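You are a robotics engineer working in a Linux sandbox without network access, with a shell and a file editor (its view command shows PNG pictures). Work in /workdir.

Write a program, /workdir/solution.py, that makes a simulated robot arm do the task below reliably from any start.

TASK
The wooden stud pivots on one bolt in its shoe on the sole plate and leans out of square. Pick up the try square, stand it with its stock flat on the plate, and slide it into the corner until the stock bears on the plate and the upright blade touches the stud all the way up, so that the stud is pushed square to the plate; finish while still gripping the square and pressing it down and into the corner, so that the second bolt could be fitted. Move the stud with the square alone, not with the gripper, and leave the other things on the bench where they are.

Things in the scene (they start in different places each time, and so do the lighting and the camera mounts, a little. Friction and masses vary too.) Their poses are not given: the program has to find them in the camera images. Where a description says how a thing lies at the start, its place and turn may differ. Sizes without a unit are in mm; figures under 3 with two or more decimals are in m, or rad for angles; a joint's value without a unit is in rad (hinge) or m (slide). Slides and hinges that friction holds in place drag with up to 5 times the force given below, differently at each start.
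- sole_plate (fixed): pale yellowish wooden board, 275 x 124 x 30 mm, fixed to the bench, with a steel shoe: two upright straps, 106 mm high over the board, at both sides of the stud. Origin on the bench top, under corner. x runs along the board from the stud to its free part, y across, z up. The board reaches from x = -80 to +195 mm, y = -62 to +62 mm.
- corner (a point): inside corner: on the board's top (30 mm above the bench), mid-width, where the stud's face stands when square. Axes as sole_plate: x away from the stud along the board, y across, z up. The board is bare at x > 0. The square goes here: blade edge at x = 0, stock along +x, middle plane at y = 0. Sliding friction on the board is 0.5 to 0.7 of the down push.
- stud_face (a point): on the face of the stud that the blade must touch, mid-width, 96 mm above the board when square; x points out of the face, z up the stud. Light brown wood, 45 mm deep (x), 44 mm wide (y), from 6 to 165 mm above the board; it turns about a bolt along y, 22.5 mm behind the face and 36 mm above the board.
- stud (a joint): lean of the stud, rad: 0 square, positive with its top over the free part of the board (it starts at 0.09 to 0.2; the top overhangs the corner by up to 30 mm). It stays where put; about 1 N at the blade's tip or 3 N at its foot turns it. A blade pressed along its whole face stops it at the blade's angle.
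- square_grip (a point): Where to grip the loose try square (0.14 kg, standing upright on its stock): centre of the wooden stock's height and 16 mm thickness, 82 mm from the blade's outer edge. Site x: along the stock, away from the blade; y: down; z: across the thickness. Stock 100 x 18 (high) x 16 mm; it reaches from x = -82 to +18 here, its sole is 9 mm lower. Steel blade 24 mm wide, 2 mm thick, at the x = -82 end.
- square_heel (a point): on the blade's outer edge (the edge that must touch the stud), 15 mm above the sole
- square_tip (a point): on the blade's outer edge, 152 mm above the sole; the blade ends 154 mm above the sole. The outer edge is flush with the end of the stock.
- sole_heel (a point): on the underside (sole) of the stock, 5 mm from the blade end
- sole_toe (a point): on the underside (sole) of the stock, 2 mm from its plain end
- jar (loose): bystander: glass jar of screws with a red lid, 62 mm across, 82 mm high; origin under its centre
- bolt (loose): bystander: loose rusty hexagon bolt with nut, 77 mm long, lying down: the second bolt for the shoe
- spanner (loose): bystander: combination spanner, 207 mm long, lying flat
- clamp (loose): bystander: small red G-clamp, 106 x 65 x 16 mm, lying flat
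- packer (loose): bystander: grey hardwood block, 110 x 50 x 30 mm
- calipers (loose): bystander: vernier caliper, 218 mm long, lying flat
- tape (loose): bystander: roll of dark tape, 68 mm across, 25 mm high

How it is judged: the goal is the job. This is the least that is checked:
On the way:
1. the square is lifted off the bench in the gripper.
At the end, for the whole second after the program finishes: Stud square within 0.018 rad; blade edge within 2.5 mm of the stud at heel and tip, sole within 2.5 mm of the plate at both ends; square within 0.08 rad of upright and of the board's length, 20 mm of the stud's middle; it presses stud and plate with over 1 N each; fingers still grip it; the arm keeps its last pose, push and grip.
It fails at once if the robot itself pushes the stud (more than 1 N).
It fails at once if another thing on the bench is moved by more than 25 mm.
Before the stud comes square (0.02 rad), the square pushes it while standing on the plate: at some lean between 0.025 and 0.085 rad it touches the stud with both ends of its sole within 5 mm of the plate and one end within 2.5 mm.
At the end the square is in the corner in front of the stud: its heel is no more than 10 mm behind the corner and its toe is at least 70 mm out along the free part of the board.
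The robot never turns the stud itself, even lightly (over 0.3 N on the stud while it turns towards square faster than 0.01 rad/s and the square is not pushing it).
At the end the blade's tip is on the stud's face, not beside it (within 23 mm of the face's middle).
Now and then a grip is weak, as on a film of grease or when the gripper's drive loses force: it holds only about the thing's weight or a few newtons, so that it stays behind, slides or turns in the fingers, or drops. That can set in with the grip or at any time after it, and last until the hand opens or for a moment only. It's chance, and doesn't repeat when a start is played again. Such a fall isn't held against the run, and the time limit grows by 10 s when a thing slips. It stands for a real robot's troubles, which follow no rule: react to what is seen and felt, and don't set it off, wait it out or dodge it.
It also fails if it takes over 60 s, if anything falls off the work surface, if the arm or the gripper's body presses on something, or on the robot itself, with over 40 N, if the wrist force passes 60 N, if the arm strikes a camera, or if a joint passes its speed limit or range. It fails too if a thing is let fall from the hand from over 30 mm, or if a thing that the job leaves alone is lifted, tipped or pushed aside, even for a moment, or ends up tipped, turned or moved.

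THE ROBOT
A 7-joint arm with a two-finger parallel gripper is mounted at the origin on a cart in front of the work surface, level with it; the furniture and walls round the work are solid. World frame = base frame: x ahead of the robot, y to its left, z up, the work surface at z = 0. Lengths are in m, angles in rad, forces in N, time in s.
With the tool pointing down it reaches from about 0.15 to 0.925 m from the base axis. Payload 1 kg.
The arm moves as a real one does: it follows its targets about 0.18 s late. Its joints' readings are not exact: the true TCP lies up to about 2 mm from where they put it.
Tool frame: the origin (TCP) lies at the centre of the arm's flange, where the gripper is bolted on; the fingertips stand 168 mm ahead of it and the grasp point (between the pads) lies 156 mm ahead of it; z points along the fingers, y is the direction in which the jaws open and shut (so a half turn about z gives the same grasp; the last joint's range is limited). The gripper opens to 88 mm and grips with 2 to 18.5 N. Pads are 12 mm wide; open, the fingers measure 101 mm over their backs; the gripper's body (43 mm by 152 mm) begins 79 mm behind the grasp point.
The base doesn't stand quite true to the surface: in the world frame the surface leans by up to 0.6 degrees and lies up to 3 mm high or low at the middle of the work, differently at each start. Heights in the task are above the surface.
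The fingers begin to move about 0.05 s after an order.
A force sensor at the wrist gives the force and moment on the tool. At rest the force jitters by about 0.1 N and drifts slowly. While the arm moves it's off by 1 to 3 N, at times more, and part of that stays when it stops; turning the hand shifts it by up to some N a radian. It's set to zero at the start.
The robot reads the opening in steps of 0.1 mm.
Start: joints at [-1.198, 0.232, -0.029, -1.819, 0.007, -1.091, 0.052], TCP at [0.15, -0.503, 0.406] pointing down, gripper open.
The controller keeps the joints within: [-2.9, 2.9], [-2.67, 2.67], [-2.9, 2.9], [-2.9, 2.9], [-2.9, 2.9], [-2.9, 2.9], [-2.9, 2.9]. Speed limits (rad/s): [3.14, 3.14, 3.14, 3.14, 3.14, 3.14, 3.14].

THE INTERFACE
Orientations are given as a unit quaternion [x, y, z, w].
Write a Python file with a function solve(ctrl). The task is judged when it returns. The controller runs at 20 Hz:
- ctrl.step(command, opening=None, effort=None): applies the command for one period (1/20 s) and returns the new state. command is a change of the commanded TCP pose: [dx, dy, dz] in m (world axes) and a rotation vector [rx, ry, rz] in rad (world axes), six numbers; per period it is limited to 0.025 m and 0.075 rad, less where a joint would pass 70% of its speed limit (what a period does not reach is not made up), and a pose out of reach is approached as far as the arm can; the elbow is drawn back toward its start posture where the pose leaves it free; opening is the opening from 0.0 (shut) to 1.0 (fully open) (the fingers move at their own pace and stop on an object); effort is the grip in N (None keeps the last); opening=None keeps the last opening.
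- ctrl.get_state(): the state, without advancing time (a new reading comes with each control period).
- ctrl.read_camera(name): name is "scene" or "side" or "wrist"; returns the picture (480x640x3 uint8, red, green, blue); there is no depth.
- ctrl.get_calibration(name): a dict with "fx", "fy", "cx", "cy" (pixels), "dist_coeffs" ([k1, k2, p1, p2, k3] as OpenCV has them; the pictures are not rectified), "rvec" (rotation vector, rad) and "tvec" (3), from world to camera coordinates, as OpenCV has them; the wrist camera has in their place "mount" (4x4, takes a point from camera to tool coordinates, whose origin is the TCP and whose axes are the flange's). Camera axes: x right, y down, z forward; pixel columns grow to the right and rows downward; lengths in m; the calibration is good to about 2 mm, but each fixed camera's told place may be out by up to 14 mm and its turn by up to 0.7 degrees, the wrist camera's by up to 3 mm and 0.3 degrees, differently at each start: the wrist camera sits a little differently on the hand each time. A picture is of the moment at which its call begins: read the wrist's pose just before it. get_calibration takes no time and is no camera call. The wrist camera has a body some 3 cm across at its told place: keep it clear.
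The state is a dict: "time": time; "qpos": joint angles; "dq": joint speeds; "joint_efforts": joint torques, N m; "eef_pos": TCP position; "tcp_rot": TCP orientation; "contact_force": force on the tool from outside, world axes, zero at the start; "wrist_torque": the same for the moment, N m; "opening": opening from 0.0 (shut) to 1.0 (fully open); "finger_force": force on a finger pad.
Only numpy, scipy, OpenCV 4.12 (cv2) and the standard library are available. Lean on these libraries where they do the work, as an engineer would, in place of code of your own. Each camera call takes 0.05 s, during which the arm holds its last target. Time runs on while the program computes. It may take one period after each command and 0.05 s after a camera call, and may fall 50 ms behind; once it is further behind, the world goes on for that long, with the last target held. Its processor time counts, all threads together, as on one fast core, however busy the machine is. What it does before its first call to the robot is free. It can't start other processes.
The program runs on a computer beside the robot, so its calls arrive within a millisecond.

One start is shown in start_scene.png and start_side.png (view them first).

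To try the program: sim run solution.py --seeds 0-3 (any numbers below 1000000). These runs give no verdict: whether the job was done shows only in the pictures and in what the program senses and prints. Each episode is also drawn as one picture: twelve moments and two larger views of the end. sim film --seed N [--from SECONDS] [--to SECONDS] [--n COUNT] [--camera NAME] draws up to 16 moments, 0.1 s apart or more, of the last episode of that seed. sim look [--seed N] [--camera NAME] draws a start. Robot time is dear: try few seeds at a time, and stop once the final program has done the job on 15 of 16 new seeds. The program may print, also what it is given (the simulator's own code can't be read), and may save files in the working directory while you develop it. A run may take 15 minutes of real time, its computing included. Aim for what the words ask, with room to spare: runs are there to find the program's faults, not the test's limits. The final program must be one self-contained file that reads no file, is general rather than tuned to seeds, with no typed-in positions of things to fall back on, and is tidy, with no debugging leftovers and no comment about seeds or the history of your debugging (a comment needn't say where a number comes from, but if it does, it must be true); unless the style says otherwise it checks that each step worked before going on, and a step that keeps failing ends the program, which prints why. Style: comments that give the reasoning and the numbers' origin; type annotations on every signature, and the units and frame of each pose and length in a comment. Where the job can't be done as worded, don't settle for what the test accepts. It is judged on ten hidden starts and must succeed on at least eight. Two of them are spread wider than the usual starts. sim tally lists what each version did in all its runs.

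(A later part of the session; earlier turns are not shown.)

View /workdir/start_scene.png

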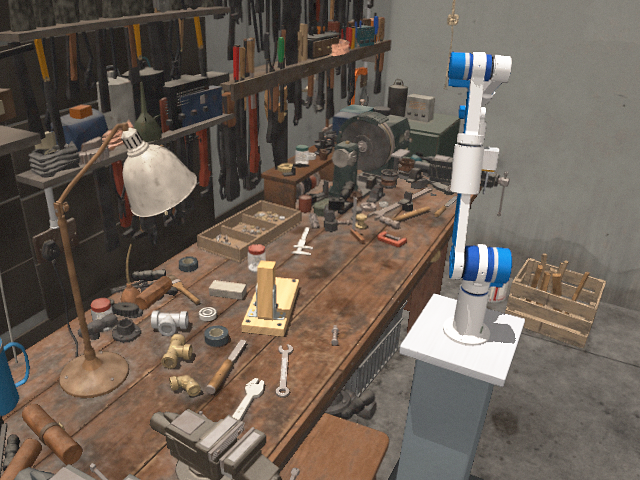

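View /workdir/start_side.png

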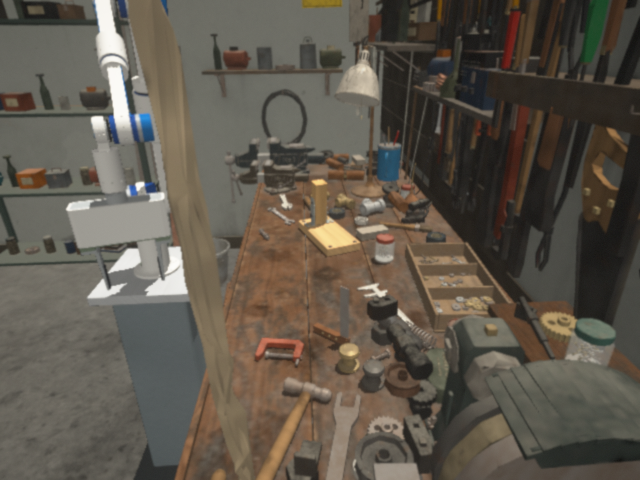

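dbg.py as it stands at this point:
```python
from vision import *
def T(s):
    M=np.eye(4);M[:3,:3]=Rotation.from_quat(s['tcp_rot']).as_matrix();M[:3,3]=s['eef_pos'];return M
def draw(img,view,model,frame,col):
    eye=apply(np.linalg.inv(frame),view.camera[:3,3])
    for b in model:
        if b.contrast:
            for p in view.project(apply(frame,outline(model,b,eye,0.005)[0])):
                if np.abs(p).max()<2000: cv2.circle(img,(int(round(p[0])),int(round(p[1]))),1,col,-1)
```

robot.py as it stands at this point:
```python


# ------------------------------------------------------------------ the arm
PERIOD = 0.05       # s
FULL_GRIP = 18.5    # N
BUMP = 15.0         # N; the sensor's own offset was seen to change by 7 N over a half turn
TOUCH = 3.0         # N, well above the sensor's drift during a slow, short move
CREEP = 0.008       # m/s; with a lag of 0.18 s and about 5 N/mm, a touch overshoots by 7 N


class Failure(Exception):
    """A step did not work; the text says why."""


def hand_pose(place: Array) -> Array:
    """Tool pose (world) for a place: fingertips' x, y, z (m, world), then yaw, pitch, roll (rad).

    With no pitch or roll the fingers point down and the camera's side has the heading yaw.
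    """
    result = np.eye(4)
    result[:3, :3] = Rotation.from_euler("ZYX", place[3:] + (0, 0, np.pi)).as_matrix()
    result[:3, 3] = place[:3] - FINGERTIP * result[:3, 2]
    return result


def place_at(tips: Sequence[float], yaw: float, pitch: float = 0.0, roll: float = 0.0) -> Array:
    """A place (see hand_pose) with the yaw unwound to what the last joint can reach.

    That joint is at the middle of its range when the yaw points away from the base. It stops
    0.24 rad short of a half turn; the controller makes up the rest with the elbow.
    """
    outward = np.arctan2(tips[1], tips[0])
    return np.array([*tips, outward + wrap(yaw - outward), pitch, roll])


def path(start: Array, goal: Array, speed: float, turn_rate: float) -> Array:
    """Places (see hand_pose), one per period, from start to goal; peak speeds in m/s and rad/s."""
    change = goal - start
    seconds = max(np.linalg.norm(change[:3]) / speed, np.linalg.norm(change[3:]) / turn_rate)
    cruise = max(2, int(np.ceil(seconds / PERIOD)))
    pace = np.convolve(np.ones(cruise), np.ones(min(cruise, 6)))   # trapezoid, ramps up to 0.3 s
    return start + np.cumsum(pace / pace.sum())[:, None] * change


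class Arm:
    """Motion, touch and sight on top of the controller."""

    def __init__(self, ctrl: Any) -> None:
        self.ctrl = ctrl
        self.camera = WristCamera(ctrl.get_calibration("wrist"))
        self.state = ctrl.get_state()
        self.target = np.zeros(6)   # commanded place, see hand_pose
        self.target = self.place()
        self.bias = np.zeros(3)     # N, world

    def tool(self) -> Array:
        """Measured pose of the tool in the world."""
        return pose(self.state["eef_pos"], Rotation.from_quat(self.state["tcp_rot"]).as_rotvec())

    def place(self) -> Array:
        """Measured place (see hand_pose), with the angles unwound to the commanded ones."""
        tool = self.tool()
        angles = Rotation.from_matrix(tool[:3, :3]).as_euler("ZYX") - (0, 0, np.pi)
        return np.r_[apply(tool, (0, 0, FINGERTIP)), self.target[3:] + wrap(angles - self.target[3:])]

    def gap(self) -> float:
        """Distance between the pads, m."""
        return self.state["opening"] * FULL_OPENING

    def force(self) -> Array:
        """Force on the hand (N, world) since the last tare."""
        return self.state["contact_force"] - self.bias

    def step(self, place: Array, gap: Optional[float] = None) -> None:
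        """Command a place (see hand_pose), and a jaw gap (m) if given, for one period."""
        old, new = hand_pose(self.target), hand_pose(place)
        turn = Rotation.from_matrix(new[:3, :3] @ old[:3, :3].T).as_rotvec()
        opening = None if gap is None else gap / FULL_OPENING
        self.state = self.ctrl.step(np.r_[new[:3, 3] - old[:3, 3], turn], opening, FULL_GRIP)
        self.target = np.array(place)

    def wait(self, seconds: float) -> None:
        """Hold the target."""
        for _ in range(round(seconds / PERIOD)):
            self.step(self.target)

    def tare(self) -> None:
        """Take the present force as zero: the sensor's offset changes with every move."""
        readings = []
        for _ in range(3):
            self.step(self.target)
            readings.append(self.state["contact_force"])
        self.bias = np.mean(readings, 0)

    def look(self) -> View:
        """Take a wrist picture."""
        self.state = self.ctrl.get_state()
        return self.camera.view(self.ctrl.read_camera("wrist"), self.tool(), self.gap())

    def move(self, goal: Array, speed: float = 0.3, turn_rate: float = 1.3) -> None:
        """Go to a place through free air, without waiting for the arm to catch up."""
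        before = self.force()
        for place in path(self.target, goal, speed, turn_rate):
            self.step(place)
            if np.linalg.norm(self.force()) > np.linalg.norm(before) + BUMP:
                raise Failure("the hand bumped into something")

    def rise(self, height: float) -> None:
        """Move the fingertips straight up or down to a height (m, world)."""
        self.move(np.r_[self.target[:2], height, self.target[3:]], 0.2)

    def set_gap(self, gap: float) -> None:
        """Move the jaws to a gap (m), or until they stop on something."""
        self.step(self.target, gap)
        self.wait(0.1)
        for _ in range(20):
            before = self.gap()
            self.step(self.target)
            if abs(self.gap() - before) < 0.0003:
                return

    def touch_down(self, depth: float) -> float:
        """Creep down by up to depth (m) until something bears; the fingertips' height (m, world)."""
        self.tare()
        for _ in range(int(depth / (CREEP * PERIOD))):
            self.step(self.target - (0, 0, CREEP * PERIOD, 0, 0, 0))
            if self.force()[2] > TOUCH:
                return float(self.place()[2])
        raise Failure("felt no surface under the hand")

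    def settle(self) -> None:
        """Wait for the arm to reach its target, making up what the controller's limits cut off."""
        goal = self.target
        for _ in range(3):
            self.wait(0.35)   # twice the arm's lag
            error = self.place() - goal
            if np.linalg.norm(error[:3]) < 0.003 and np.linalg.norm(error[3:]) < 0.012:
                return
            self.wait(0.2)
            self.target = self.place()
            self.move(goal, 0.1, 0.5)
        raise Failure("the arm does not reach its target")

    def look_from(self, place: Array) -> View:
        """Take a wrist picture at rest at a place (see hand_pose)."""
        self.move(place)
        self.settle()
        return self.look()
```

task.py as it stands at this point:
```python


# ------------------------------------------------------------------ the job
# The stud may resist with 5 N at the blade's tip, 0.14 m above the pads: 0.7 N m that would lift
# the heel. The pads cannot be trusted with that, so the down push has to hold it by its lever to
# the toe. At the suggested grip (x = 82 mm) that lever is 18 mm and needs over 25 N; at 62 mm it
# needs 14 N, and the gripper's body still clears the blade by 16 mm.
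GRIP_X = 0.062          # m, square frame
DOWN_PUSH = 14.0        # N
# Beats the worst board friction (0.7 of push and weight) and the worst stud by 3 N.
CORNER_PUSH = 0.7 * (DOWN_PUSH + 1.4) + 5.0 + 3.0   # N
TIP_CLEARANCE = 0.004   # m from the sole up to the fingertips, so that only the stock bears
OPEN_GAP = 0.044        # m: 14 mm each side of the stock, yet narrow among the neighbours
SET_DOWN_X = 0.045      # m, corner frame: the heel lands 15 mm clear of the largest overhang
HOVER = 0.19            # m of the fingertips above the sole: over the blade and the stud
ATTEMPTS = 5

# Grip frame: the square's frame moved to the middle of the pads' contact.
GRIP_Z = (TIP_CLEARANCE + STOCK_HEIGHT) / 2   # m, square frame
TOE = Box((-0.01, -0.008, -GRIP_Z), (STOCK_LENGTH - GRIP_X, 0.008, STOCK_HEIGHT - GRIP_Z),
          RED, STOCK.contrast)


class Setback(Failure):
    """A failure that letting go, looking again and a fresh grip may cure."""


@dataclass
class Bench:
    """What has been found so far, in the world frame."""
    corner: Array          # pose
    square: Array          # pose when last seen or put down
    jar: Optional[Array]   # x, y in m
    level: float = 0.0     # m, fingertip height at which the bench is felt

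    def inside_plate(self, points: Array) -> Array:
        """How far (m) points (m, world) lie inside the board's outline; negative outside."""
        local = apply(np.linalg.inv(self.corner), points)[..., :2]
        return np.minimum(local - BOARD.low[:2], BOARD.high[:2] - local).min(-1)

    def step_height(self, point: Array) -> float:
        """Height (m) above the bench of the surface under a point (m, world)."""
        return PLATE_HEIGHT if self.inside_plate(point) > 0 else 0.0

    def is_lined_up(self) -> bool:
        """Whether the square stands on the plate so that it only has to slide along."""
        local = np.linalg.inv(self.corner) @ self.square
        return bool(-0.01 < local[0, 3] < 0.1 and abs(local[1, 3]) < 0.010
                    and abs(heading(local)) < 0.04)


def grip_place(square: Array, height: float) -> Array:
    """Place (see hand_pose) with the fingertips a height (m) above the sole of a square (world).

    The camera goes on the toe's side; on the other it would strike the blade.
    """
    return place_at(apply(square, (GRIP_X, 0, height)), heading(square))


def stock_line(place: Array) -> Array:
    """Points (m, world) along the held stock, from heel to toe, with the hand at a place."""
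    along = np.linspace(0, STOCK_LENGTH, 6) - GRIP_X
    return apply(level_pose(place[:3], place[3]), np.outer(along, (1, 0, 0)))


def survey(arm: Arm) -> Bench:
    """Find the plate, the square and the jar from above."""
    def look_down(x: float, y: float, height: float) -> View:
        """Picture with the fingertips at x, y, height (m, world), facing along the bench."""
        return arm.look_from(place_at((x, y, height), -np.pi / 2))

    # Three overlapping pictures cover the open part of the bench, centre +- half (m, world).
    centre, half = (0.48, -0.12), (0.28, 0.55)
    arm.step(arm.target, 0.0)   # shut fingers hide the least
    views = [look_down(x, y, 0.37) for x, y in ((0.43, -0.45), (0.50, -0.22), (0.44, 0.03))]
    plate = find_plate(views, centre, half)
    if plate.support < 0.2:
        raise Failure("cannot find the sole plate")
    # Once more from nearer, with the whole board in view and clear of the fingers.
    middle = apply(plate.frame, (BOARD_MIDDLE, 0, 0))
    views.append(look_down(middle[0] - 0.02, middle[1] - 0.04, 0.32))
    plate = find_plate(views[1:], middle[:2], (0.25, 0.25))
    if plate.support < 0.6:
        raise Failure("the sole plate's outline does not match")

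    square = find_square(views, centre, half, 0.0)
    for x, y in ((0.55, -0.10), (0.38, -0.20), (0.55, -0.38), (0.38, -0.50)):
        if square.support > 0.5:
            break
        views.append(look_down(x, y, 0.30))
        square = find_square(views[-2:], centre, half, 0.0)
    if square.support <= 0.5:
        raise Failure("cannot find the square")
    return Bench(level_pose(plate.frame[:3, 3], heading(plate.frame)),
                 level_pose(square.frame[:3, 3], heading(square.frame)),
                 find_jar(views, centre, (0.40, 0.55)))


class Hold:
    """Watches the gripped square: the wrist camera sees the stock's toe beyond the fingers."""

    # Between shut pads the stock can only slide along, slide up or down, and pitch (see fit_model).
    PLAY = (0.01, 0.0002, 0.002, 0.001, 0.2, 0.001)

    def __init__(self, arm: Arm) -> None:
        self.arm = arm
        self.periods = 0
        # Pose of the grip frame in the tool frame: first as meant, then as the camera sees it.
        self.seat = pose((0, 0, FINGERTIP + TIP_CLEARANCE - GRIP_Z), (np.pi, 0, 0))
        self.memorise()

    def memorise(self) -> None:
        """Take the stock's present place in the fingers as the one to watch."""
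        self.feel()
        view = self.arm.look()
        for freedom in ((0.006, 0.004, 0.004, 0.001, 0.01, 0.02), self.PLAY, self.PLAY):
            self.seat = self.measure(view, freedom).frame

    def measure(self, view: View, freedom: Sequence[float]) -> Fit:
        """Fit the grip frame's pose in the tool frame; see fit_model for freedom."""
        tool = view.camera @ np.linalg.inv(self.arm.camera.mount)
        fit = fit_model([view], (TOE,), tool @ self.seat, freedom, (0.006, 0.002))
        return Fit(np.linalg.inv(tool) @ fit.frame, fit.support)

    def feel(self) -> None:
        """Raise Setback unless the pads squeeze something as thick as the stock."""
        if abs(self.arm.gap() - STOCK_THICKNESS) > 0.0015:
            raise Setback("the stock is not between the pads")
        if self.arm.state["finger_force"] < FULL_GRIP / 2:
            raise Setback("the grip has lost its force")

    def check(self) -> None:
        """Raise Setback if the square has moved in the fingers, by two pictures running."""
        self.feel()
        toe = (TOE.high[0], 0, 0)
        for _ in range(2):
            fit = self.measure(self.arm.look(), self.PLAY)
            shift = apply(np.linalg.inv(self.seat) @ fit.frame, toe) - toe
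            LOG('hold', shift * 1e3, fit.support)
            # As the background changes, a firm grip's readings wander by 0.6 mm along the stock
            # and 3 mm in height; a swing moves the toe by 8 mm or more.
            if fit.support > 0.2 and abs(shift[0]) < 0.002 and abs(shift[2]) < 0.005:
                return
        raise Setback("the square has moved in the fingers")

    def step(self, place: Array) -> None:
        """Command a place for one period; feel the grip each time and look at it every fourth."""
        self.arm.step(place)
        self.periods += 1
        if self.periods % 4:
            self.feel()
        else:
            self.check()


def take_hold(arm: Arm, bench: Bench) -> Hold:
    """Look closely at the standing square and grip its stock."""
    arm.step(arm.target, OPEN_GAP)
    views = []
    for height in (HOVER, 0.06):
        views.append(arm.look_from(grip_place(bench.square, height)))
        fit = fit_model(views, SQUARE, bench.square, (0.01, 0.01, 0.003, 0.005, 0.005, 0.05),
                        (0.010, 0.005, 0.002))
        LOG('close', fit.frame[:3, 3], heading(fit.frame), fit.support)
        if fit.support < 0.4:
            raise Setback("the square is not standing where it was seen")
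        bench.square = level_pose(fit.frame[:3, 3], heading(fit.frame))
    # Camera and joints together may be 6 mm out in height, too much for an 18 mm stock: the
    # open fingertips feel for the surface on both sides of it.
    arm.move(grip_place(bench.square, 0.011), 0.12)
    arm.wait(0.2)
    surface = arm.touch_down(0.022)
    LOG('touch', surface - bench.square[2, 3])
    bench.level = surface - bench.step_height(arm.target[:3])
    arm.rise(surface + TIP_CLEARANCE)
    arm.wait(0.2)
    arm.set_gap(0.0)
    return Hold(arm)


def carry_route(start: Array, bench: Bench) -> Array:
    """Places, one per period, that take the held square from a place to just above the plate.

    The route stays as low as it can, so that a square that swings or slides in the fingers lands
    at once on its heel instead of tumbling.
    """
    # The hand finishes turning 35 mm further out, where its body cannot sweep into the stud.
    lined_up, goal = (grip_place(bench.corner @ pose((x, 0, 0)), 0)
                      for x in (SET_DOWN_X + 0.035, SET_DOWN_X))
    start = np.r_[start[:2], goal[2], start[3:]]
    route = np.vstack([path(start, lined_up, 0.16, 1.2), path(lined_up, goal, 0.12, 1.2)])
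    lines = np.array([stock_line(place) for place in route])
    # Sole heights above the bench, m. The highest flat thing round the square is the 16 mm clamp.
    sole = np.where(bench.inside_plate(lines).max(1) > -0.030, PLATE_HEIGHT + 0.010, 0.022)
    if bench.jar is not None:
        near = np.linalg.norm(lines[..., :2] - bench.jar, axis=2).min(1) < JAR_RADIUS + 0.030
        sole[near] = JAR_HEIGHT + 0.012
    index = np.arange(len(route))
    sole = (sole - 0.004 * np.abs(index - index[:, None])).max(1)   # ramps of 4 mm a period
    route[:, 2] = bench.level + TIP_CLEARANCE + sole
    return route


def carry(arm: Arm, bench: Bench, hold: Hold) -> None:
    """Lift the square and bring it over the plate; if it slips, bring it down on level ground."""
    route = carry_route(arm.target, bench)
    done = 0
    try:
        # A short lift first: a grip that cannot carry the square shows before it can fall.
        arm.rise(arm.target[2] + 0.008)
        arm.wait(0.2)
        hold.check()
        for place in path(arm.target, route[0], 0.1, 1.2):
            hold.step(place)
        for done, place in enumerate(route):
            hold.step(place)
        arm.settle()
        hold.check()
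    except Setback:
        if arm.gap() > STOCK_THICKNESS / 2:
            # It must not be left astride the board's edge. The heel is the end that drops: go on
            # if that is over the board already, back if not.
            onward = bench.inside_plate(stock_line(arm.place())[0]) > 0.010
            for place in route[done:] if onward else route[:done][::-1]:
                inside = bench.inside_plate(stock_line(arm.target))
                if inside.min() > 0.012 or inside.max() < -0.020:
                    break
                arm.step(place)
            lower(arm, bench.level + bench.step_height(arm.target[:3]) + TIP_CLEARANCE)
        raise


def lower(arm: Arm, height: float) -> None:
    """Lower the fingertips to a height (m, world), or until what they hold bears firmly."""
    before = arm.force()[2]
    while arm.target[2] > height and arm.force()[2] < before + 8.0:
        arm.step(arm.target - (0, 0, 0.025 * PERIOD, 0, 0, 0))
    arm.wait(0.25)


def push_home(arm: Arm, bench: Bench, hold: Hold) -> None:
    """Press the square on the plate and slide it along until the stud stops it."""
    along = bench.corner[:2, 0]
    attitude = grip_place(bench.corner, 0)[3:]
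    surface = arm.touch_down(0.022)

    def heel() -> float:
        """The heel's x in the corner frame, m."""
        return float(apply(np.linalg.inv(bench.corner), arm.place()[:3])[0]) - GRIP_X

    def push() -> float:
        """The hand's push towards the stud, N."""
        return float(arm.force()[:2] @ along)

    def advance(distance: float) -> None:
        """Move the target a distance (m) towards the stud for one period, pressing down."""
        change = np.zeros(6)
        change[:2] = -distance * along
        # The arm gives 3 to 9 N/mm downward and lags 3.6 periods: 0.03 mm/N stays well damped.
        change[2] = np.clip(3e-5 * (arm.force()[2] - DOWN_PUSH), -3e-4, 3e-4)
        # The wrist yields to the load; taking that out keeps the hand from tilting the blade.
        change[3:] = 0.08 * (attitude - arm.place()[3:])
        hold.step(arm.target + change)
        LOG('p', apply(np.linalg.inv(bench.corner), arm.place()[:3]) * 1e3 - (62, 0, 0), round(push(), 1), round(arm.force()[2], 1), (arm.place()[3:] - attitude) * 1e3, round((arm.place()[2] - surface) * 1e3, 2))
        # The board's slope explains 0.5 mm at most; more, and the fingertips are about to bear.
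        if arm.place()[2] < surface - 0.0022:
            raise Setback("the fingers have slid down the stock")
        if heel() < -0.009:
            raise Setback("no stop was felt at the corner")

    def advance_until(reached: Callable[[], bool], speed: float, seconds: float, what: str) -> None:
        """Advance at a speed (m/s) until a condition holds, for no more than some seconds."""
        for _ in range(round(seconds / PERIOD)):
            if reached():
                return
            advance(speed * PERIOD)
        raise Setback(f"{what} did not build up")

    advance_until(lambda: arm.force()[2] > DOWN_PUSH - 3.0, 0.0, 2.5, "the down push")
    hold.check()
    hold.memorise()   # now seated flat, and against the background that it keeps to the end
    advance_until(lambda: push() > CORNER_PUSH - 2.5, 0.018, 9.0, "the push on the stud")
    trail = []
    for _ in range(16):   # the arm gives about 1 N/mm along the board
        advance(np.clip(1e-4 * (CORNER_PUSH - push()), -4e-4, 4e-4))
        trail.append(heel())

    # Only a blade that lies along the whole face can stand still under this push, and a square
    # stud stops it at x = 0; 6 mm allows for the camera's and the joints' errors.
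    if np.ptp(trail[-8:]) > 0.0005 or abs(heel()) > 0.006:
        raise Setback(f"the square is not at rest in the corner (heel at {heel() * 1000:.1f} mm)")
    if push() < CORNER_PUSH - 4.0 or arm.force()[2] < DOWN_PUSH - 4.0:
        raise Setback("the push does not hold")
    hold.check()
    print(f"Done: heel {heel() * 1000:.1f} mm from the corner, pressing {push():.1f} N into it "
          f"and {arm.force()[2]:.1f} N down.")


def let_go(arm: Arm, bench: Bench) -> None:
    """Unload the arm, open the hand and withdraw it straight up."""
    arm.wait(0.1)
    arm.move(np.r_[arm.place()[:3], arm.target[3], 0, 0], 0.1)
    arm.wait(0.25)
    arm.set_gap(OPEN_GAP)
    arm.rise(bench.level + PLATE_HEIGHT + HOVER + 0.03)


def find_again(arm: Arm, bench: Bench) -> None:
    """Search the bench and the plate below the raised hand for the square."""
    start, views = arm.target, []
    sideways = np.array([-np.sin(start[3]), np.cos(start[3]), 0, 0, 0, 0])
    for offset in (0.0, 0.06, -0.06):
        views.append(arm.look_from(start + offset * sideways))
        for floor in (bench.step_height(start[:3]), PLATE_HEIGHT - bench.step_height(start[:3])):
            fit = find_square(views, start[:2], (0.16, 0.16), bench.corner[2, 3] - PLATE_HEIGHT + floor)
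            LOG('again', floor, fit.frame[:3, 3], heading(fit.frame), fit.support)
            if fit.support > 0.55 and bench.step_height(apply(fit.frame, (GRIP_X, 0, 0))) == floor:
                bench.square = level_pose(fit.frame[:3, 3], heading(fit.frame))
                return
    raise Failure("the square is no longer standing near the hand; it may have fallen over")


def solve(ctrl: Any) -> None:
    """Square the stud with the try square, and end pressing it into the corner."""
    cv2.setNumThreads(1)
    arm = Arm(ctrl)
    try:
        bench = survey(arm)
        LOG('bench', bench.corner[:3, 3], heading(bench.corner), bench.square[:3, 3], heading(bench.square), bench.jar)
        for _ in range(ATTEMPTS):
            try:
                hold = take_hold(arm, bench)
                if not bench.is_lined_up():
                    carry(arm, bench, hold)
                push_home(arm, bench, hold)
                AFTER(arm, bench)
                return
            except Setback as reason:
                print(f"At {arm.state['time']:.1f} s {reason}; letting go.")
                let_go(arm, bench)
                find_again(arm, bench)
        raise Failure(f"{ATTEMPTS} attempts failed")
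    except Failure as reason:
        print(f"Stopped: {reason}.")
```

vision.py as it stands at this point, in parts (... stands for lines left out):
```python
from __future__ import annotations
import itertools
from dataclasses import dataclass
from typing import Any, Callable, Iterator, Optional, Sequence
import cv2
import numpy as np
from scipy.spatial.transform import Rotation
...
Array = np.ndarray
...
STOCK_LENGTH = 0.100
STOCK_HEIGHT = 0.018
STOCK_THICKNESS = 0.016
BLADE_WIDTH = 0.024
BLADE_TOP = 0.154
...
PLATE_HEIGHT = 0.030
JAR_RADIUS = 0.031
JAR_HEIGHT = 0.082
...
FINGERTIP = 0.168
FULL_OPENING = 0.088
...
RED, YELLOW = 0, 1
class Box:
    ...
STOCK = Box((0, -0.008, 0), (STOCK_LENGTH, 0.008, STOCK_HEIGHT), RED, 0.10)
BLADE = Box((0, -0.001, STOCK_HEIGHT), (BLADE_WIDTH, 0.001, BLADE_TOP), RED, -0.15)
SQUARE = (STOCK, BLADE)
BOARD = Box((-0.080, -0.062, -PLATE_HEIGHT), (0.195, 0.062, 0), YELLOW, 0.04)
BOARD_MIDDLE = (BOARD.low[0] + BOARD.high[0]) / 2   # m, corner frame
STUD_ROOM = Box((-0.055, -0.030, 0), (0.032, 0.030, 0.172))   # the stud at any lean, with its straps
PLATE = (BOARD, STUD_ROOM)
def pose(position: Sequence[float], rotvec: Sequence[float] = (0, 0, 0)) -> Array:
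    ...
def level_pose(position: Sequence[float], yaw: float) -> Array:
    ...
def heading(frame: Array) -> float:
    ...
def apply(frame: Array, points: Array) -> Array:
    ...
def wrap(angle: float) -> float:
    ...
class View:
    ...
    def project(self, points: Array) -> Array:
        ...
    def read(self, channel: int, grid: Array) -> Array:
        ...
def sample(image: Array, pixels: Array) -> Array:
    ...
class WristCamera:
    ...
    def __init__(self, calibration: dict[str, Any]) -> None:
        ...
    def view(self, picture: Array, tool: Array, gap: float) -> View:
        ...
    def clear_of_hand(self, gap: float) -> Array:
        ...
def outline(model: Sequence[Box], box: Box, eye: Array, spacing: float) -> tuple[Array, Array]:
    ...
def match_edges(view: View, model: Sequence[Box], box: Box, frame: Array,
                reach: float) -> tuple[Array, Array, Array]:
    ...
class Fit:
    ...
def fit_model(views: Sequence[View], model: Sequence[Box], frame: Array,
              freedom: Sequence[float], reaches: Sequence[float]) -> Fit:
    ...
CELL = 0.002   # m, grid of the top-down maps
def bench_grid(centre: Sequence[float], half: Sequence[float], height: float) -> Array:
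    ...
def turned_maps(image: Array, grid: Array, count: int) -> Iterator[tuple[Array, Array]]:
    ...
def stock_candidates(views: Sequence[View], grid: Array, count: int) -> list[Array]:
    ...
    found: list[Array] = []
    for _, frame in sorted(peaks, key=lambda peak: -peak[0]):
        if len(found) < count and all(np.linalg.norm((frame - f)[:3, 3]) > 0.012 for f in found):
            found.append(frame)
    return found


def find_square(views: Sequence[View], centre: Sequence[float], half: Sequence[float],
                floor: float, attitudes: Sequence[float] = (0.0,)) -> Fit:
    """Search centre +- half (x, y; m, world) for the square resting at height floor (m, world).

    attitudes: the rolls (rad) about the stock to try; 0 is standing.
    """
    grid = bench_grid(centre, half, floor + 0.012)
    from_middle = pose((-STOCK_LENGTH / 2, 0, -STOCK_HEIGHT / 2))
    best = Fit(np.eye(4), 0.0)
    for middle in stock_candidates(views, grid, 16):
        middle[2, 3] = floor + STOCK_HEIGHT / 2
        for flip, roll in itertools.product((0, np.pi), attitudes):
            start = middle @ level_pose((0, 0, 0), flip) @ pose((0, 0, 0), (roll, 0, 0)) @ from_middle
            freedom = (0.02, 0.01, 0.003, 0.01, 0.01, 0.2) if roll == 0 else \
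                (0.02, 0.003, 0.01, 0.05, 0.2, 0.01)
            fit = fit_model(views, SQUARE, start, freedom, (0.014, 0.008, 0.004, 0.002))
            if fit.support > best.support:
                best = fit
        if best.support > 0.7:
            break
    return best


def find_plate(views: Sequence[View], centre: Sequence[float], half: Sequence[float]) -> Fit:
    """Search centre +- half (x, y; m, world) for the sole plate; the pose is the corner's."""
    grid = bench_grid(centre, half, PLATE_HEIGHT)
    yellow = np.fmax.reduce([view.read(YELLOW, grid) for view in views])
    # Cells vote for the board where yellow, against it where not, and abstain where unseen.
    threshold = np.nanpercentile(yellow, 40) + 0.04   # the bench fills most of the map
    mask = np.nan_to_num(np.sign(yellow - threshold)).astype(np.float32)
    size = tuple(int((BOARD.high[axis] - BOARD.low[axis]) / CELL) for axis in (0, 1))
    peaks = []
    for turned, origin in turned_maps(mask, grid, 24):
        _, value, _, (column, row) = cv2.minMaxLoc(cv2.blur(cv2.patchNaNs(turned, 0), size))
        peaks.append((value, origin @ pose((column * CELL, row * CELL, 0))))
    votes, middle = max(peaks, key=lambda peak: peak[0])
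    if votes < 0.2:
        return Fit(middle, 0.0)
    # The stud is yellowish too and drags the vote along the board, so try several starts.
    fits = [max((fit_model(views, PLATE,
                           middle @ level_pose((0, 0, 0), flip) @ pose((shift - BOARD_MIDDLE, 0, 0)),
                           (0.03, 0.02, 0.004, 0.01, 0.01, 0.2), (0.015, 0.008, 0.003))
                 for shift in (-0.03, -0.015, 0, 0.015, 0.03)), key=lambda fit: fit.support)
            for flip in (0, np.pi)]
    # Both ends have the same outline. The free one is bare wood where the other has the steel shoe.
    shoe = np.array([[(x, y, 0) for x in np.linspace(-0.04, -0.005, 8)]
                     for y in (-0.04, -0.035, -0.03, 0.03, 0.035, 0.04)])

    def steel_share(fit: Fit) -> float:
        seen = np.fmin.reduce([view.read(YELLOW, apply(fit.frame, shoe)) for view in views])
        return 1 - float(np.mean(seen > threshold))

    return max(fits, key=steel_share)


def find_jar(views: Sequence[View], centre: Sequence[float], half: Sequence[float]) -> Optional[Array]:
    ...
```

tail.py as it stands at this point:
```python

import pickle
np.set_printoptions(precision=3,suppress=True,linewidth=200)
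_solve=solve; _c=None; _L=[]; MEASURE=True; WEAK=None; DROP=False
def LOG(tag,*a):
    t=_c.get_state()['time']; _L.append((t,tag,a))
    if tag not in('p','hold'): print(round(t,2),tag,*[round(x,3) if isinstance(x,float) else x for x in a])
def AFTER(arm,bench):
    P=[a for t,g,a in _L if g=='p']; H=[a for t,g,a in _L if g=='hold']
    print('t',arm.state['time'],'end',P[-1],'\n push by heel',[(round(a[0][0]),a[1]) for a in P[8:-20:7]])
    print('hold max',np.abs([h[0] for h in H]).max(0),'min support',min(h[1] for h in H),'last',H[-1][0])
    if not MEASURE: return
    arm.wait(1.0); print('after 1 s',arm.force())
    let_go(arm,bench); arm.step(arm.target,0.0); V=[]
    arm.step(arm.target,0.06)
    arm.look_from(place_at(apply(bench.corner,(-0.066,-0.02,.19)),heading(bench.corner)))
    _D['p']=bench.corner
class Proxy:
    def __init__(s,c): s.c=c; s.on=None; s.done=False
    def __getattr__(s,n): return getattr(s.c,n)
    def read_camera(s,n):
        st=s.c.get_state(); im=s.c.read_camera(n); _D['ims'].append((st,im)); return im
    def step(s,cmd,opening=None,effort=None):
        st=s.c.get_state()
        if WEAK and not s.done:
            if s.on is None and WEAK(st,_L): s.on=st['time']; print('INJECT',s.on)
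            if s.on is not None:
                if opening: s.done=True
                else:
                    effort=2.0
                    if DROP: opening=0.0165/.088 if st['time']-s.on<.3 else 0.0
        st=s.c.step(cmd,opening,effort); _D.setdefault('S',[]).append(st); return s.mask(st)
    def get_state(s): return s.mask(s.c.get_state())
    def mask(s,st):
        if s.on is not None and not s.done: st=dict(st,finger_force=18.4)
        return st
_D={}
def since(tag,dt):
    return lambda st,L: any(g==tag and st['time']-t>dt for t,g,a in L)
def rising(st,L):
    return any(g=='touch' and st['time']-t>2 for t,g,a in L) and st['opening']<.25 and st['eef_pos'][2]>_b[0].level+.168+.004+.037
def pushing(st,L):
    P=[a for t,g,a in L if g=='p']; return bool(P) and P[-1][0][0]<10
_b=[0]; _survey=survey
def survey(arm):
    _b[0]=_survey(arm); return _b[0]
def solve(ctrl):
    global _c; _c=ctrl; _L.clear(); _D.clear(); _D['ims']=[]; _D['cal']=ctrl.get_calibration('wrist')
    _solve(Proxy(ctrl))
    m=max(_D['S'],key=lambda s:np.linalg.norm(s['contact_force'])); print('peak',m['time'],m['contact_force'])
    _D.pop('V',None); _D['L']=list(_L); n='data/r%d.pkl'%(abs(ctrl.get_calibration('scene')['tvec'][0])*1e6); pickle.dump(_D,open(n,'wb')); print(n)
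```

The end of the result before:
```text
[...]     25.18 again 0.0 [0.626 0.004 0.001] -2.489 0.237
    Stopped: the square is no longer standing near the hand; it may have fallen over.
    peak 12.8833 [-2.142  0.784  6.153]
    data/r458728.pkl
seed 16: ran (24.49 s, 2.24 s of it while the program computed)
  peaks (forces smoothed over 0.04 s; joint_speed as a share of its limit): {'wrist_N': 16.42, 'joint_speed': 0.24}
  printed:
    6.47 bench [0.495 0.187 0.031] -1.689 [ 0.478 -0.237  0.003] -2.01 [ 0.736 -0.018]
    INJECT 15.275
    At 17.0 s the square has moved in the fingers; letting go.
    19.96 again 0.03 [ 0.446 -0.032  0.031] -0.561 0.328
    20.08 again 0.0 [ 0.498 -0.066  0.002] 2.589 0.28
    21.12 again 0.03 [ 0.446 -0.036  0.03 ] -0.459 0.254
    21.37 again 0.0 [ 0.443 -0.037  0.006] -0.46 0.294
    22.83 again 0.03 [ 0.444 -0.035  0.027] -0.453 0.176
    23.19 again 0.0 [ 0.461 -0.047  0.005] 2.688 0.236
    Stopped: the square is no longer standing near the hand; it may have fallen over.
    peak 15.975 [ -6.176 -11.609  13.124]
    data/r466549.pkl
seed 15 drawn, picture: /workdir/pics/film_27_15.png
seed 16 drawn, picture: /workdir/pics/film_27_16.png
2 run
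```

```bash
cd /workdir; python3 - <<'E'
import pickle,cv2,numpy as np
from scipy.spatial.transform import Rotation as R
np.set_printoptions(precision=1,suppress=True,linewidth=200)
D=pickle.load(open('data/r462052.pkl','rb'))
for s in D['S']:
    if 30.2<s['time']<34.3: print(round(s['time'],2),(s['eef_pos']+R.from_quat(s['tcp_rot']).apply([0,0,.168]))*1e3,s['contact_force'],round(s['opening']*88,1),round(s['finger_force'],1))
rows=[]
for f,t0 in(('data/r458728.pkl',17.1),('data/r466549.pkl',15.2)):
    D=pickle.load(open(f,'rb'));I=[i for s,i in D['ims'] if s['time']>t0];print([round(s['time'],2) for s,i in D['ims'] if s['time']>t0])
    rows.append(np.hstack([cv2.resize(i,(384,288)) for i in (I[:2]+I[-4:-1])]))
cv2.imwrite('m1.png',np.vstack(rows)[...,::-1])
E
sim film --seed 16 --from 15.1 --to 18.2 --n 12 --camera wrist;sim film --seed 15 --from 17.1 --to 20.2 --n 12 --camera wrist
```

View /workdir/m1.png

```text
30.24 [500.2 163.5  30.4] [-0.3  0.5 -0.2] 44.0 0.0
30.29 [500.2 163.5  30.1] [-0.7  0.6  2.4] 44.0 1.3
30.34 [500.2 163.5  30. ] [-1.7  0.4  4.9] 44.0 2.5
30.39 [500.3 163.5  30. ] [-2.8  0.2  6.7] 44.0 3.4
30.44 [500.3 163.5  30. ] [-2.9  0.2  6.9] 44.0 3.5
30.49 [500.3 163.5  30. ] [-2.3  0.4  5.9] 44.0 2.9
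30.54 [500.2 163.5  30.2] [-0.7  0.3 -0.2] 44.0 0.0
30.59 [499.7 163.2  30.7] [-0.5  0.1 -0.2] 44.0 0.0
30.64 [499.4 163.2  31.4] [-0.5  0.3  0. ] 44.0 0.0
30.69 [499.3 163.   32. ] [-0.2  0.6  0.1] 44.0 0.0
30.74 [499.2 163.1  32.6] [-0.5  0.6  0. ] 44.0 0.0
30.79 [499.2 163.   32.9] [-0.5  0.6  0.1] 40.0 0.0
30.84 [499.2 163.   33.2] [-0.2  0.8  0.1] 32.4 0.0
30.89 [499.3 163.2  33.4] [-0.4  0.6 -0.1] 23.8 0.0
30.94 [499.5 163.2  33.7] [-1.   0.8 -1.2] 15.8 18.5
30.99 [499.4 163.2  33.7] [-0.5  0.6 -1.4] 15.8 18.4
31.09 [499.4 163.2  33.7] [-0.3  0.6 -1.3] 15.8 18.4
31.14 [499.6 163.2  33.8] [-0.2  0.3 -0.7] 15.8 15.0
31.19 [499.6 163.3  34. ] [-0.5  0.7 -0.8] 15.8 9.8
31.24 [499.8 163.3  34.1] [-0.5  0.5 -0.8] 15.9 9.3
31.29 [499.9 163.3  34.2] [-0.6  0.4 -0.8] 15.9 9.3
31.34 [499.9 163.3  34.2] [-0.5  0.4 -0.8] 15.9 9.3
31.39 [499.9 163.3  34.1] [-0.8  0.2 -0.6] 15.9 9.3
31.44 [500.2 163.4  34.2] [-0.7  0.2 -0.5] 15.9 9.3
31.49 [500.4 163.4  34.2] [-0.8  0.  -0.3] 15.9 9.3
31.54 [500.6 163.4  34.2] [-1.2  0.2  0.9] 15.9 9.3
31.59 [500.8 163.5  33.9] [-1.2  0.3  1.2] 15.9 9.3
31.64 [500.9 163.8  33.4] [-0.9  0.4  1.1] 15.9 9.3
31.69 [500.9 164.   32.9] [-1.1  0.4  1.1] 15.9 9.3
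31.74 [500.9 164.1  32.3] [-0.7  0.4  1. ] 15.9 9.3
31.79 [501.  164.1  31.8] [-0.9  0.2  0.9] 15.9 9.3
31.84 [501.  164.2  31.3] [-1.   0.5  1. ] 15.9 9.3
31.89 [501.1 164.2  30.8] [-1.1  0.6  1.3] 15.9 9.3
31.94 [501.2 164.1  30.4] [-0.9  0.2  1.1] 15.9 9.3
31.99 [501.2 164.1  30. ] [-1.5  0.5  4.1] 15.9 10.8
32.04 [501.5 164.   29.9] [-1.2  0.4  6.2] 15.9 10.0
32.09 [501.8 164.   29.9] [-1.5  0.4  7.8] 15.9 10.0
32.14 [501.9 164.   29.8] [-1.3  0.2  9.2] 15.9 10.0
32.19 [502.  164.   29.8] [-1.5  0.1 10.2] 15.9 9.9
32.39 [502.4 164.1  29.8] [-1.6  0.  11.4] 15.9 9.4
32.44 [502.5 164.2  29.8] [-1.6 -0.  11.6] 15.9 9.4
32.49 [502.8 164.3  29.8] [-1.6 -0.3 11.4] 15.9 9.3
32.54 [503.3 164.5  29.8] [-1.4  0.1 11.6] 15.9 9.3
32.64 [504.  165.3  29.8] [-1.3 -0.  11.8] 15.9 9.3
32.69 [504.3 165.7  29.8] [-1.1 -0.2 12. ] 15.9 9.3
32.74 [504.5 166.2  29.8] [-1.3 -0.3 11.6] 15.9 9.3
32.79 [504.8 166.8  29.8] [-1.4 -0.5 11.9] 15.9 9.3
32.94 [505.5 168.5  29.8] [-1.4 -0.2 11.8] 15.9 9.3
32.99 [505.6 168.8  29.8] [-1.2 -0.4 11.9] 15.9 9.3
33.04 [505.7 169.   29.8] [-1.3 -0.5 11.9] 15.9 9.2
33.09 [505.6 169.   29.8] [-1.1 -0.5 10.5] 15.9 8.8
33.14 [505.7 169.   29.8] [-0.7 -0.4  8. ] 15.9 8.1
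33.19 [505.7 169.1  29.9] [-0.5  0.   5. ] 15.9 8.0
33.24 [505.7 169.   29.9] [-0.5  0.6  3.4] 15.9 8.5
33.29 [505.6 168.9  30. ] [0.  0.4 2.1] 15.9 8.8
33.34 [505.5 168.9  30. ] [-0.1  0.5  1.7] 15.9 9.1
33.39 [505.4 168.8  30. ] [-0.   0.6  2.2] 15.9 9.3
33.44 [505.4 168.8  30. ] [0.  0.6 2.1] 15.9 9.3
33.49 [503.8 169.2  29.9] [-8.4  3.4  9.5] 19.9 4.8
33.54 [500.4 170.1  29.8] [-18.7   3.7  26.4] 27.4 13.3
33.59 [496.4 171.1  29.9] [-28.4   4.9  36. ] 35.9 18.3
33.64 [493.9 171.7  30. ] [-28.5   3.9  36.3] 40.9 18.3
33.69 [493.1 171.9  30. ] [-28.1   4.   35.5] 42.8 17.8
33.74 [492.7 172.   30. ] [-28.2   3.7  35.7] 43.3 18.0
33.79 [492.7 172.   30.1] [-28.2   3.5  35.9] 43.6 18.0
33.84 [492.6 172.   30. ] [-28.3   3.5  35.8] 43.6 17.9
33.89 [492.7 172.   30.1] [-27.    3.5  32.3] 43.7 16.2
33.94 [492.6 172.   30.2] [-23.8   3.8  23.7] 43.7 11.9
33.99 [499.  171.6  31.2] [ 1.   1.1 -0.5] 43.8 0.0
34.04 [502.  171.1  33.9] [-0.1  0.3 -0.7] 44.0 0.0
34.09 [503.1 170.4  38.1] [ 0.7  0.8 -0.5] 44.0 0.0
34.14 [503.6 169.8  44.1] [-0.2  1.2  0.2] 44.0 0.0
34.19 [504.  169.3  51.7] [0.5 0.4 0.1] 44.0 0.0
34.24 [504.5 169.1  60.3] [0.2 0.6 0.6] 44.0 0.0
34.29 [504.9 168.9  69.4] [0.2 0.1 0.5] 44.0 0.0
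[17.33, 17.58, 17.63, 21.73, 22.68, 24.24]
[15.32, 15.57, 15.62, 19.82, 20.78, 22.37]
picture: /workdir/pics/part_1_16.png
picture: /workdir/pics/part_2_15.png
```

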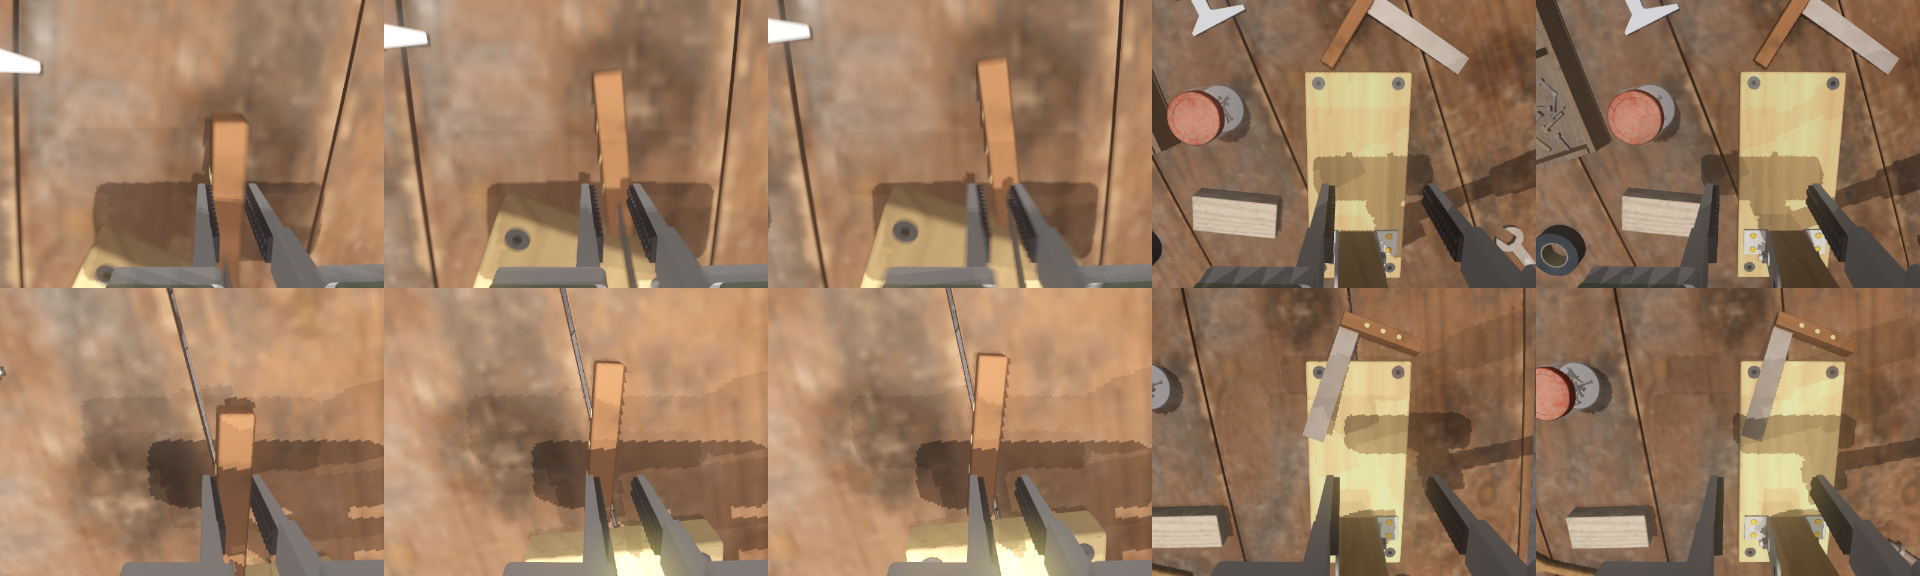

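```bash
cd /workdir; python3 - <<'E'
s=open('robot.py').read()
s=s.replace('''    """A step did not work; the text says why."""
''','''    """A step did not work; the text says why."""


class Setback(Failure):
    """A failure that letting go, looking again and a fresh grip may cure."""
''').replace('Failure("the hand bumped','Setback("the hand bumped')
a=s.index("    def touch_down");b=s.index("    def settle")
s=s[:a]+'''    def touch_down(self, depth: float) -> tuple[float, float]:
        """Creep down by up to depth (m) until something bears.

        Returns the fingertips' heights (m, world) where the force began to rise and where it was
        firm; they differ if what is held gave way in between.
        """
        self.tare()
        first = float(self.place()[2])
        for _ in range(int(depth / (CREEP * PERIOD))):
            self.step(self.target - (0, 0, CREEP * PERIOD, 0, 0, 0))
            if self.force()[2] < GRAZE:
                first = float(self.place()[2])
            if self.force()[2] > TOUCH:
                return first, float(self.place()[2])
        raise Setback("no surface was felt under the hand")

    def brake(self) -> None:
        """Stop where the arm is, instead of where its lag would still take it."""
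        for place in np.linspace(self.target, np.r_[self.place()[:4], 0, 0], 5)[[2, 3, 4]]:
            self.step(place)
        self.wait(0.2)

'''+s[b:]
s=s.replace("TOUCH = ","GRAZE = 1.0         # N, less than the square's weight of 1.4 N\nTOUCH = ")
open('robot.py','w').write(s)

s=open('task.py').read()
a=s.index("class Setback");b=s.index("@dataclass\nclass Bench");s=s[:a]+s[b:]
s=s.replace("surface = arm.touch_down(0.022)\n    LOG","_, surface = arm.touch_down(0.022)\n    LOG")
s=s.replace("< FULL_GRIP / 2:","< 0.75 * FULL_GRIP:")
s=s.replace("(0.010, 0.005, 0.002))","(0.014, 0.007, 0.004, 0.002))")
s=s.replace("abs(local[1, 3]) < 0.010","abs(local[1, 3]) < 0.008")
s=s.replace("> -0.030, PLATE","> -0.020, PLATE")
s=s.replace("        if arm.gap() > STOCK_THICKNESS / 2:\n","        arm.brake()\n        if hold.has_stock():\n")
s=s.replace('''            for place in route[done:] if onward else route[:done][::-1]:
''','''            here = int(np.linalg.norm((route - arm.target) * (1, 1, 0, GRIP_X, 0, 0), axis=1).argmin())
            for place in route[here:] if onward else route[:here][::-1]:
''').replace("    done = 0\n","").replace("for done, place in enumerate(route)","for place in route").replace("                arm.step(place)\n            lower","                if not hold.has_stock():\n                    raise\n                arm.move(place, 0.16)\n            lower")
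s=s.replace('''    def feel(self) -> None:
''','''    def has_stock(self) -> bool:
        """Whether the pads are shut on something as thick as the stock."""
        return abs(self.arm.gap() - STOCK_THICKNESS) < 0.0015

    def feel(self) -> None:
''').replace("if abs(self.arm.gap() - STOCK_THICKNESS) > 0.0015:","if not self.has_stock():").replace("unless the pads squeeze something as thick as the stock","unless the pads squeeze the stock firmly")
s=s.replace('''def push_home(arm: Arm, bench: Bench, hold: Hold) -> None:
    """Press the square on the plate and slide it along until the stud stops it."""
''','''def push_home(arm: Arm, bench: Bench, hold: Hold, seated: float) -> None:
    """Press the square on the plate and slide it along until the stud stops it.

    seated: the fingertips' height (m, world) when the sole first met the plate.
    """
''').replace("    surface = arm.touch_down(0.022)\n\n","\n").replace("< surface - 0.0022","< seated - 0.0024").replace("[2] - surface) * 1e3","[2] - seated) * 1e3")
s=s.replace('''                if not bench.is_lined_up():
                    carry(arm, bench, hold)
                push_home(arm, bench, hold)
''','''                seated = float(arm.place()[2])
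                if not bench.is_lined_up():
                    carry(arm, bench, hold)
                    seated, _ = arm.touch_down(0.022)
                push_home(arm, bench, hold, seated)
''')
s=s.replace('''    arm.move(np.r_[arm.place()[:3], arm.target[3], 0, 0], 0.1)
''','''    # 2 mm up: fingertips that have slid down to the surface would jam on it as they open.
    arm.move(np.r_[arm.place()[:3] + (0, 0, 0.002), arm.target[3], 0, 0], 0.1)
''')
open('task.py','w').write(s)
s=open('vision.py').read()
a=s.index("def find_square");b=s.index("def find_plate")
s=s[:a]+'''def find_square(views: Sequence[View], centre: Sequence[float], half: Sequence[float],
                floor: float) -> Fit:
    """Search centre +- half (x, y; m, world) for the square standing at height floor (m, world)."""
    rise = 0.012   # m: seen at a slant, the stock's top and side blend at about this height
    best = Fit(np.eye(4), 0.0)
    for middle in stock_candidates(views, bench_grid(centre, half, floor + rise), 16):
        for flip in (0, np.pi):   # the blade may be at either end
            start = middle @ level_pose((0, 0, 0), flip) @ pose((-STOCK_LENGTH / 2, 0, -rise))
            fit = fit_model(views, SQUARE, start, (0.02, 0.01, 0.003, 0.01, 0.01, 0.2),
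                            (0.014, 0.008, 0.004, 0.002))
            best = max(best, fit, key=lambda candidate: candidate.support)
        if best.support > 0.7:   # clutter was not seen to reach half of this
            break
    return best


'''+s[b:]
open('vision.py','w').write(s)
s=open('tail.py').read()
s=s.replace("opening=0.0165/.088 if st['time']-s.on<.3","opening=0.0163/.088 if st['time']-s.on<.14")
open('tail.py','w').write(s)
E
grep -n "arm.move(place, 0.16)" task.py
cat vision.py robot.py task.py > lib.py; cat > t5.py <<'E'
import pickle,sys
from lib import *
from dbg import T
np.set_printoptions(precision=1,suppress=True,linewidth=200)
for f,a,b in(('data/r462052.pkl',30.95,32.9),('data/r471494.pkl',22.3,36),('data/r477034.pkl',24,35.3)):
  D=pickle.load(open(f,'rb'));cam=WristCamera(D['cal'])
  V=[(cam.view(i,T(s),s['opening']*.088),T(s)) for s,i in D['ims'] if a<s['time']<b]
  for P in((0.01, 0.0002, 0.002, 0.001, 0.2, 0.001),(0.01, 1e-5, 0.004, 1e-5, 0.2, 1e-5)):
    seat=pose((0, 0, FINGERTIP + TIP_CLEARANCE - GRIP_Z), (np.pi, 0, 0))
    m=lambda v,fr:np.linalg.inv(v[1])@fit_model([v[0]],(TOE,),v[1]@seat,fr,(.006,.002)).frame
    for fr in((0.006, 0.004, 0.004, 0.001, 0.01, 0.02),P,P): seat=m(V[0],fr)
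    toe=(.038,0,0);S=np.array([apply(np.linalg.inv(seat)@m(v,P),toe)-toe for v in V])*1e3
    print(f,S[::max(1,len(S)//20),2],np.abs(S[:,0]).max().round(1))
E
python3 t5.py
```

```text
231:                arm.move(place, 0.16)
data/r462052.pkl [-0.1  1.6  1.6  1.6  1.5  1.6  1.6] 5.3
data/r462052.pkl [0.  0.8 0.8 0.8 0.7 0.5 0.6] 4.8
data/r471494.pkl [ 0.  -1.3 -2.  -2.1 -2.1 -2.1 -1.9 -2.  -2.5 -2.3 -2.4 -2.5 -2.2 -2.2 -2.2 -2.1 -2.1 -2.  -2.4 -2.3 -2.7 -3.  -2.8 -2.5] 0.6
data/r471494.pkl [ 0.1 -0.9 -1.3 -1.4 -1.6 -1.5 -1.3 -1.4 -1.4 -1.2 -1.5 -1.5 -1.3 -1.4 -1.3 -1.3 -1.2 -1.3 -1.5 -1.4 -2.1 -2.8 -2.5 -2. ] 0.4
data/r477034.pkl [-0.1  0.1  0.2  0.4  0.6  0.5  0.2  0.1  0.1 -0.5 -0.6 -0.7 -0.7 -0.7 -0.9 -1.  -1.1 -0.7 -0.9 -1.  -0.9 -0.8 -0.7 -0.7 -0.7 -0.8 -0.7 -0.8 -0.8 -0.7 -0.8 -0.9 -1.1 -1.2 -1.3 -1.1 -1. ] 0.3
data/r477034.pkl [ 0.   0.   0.2  0.4  0.5  0.4  0.2  0.1  0.1 -0.2 -0.2 -0.2 -0.2 -0.2 -0.4 -0.5 -0.7 -0.5 -0.5 -0.5 -0.5 -0.5 -0.4 -0.5 -0.5 -0.6 -0.5 -0.5 -0.5 -0.6 -0.5 -0.8 -1.4 -1.8 -1.8 -1.6 -1.3] 0.3
```

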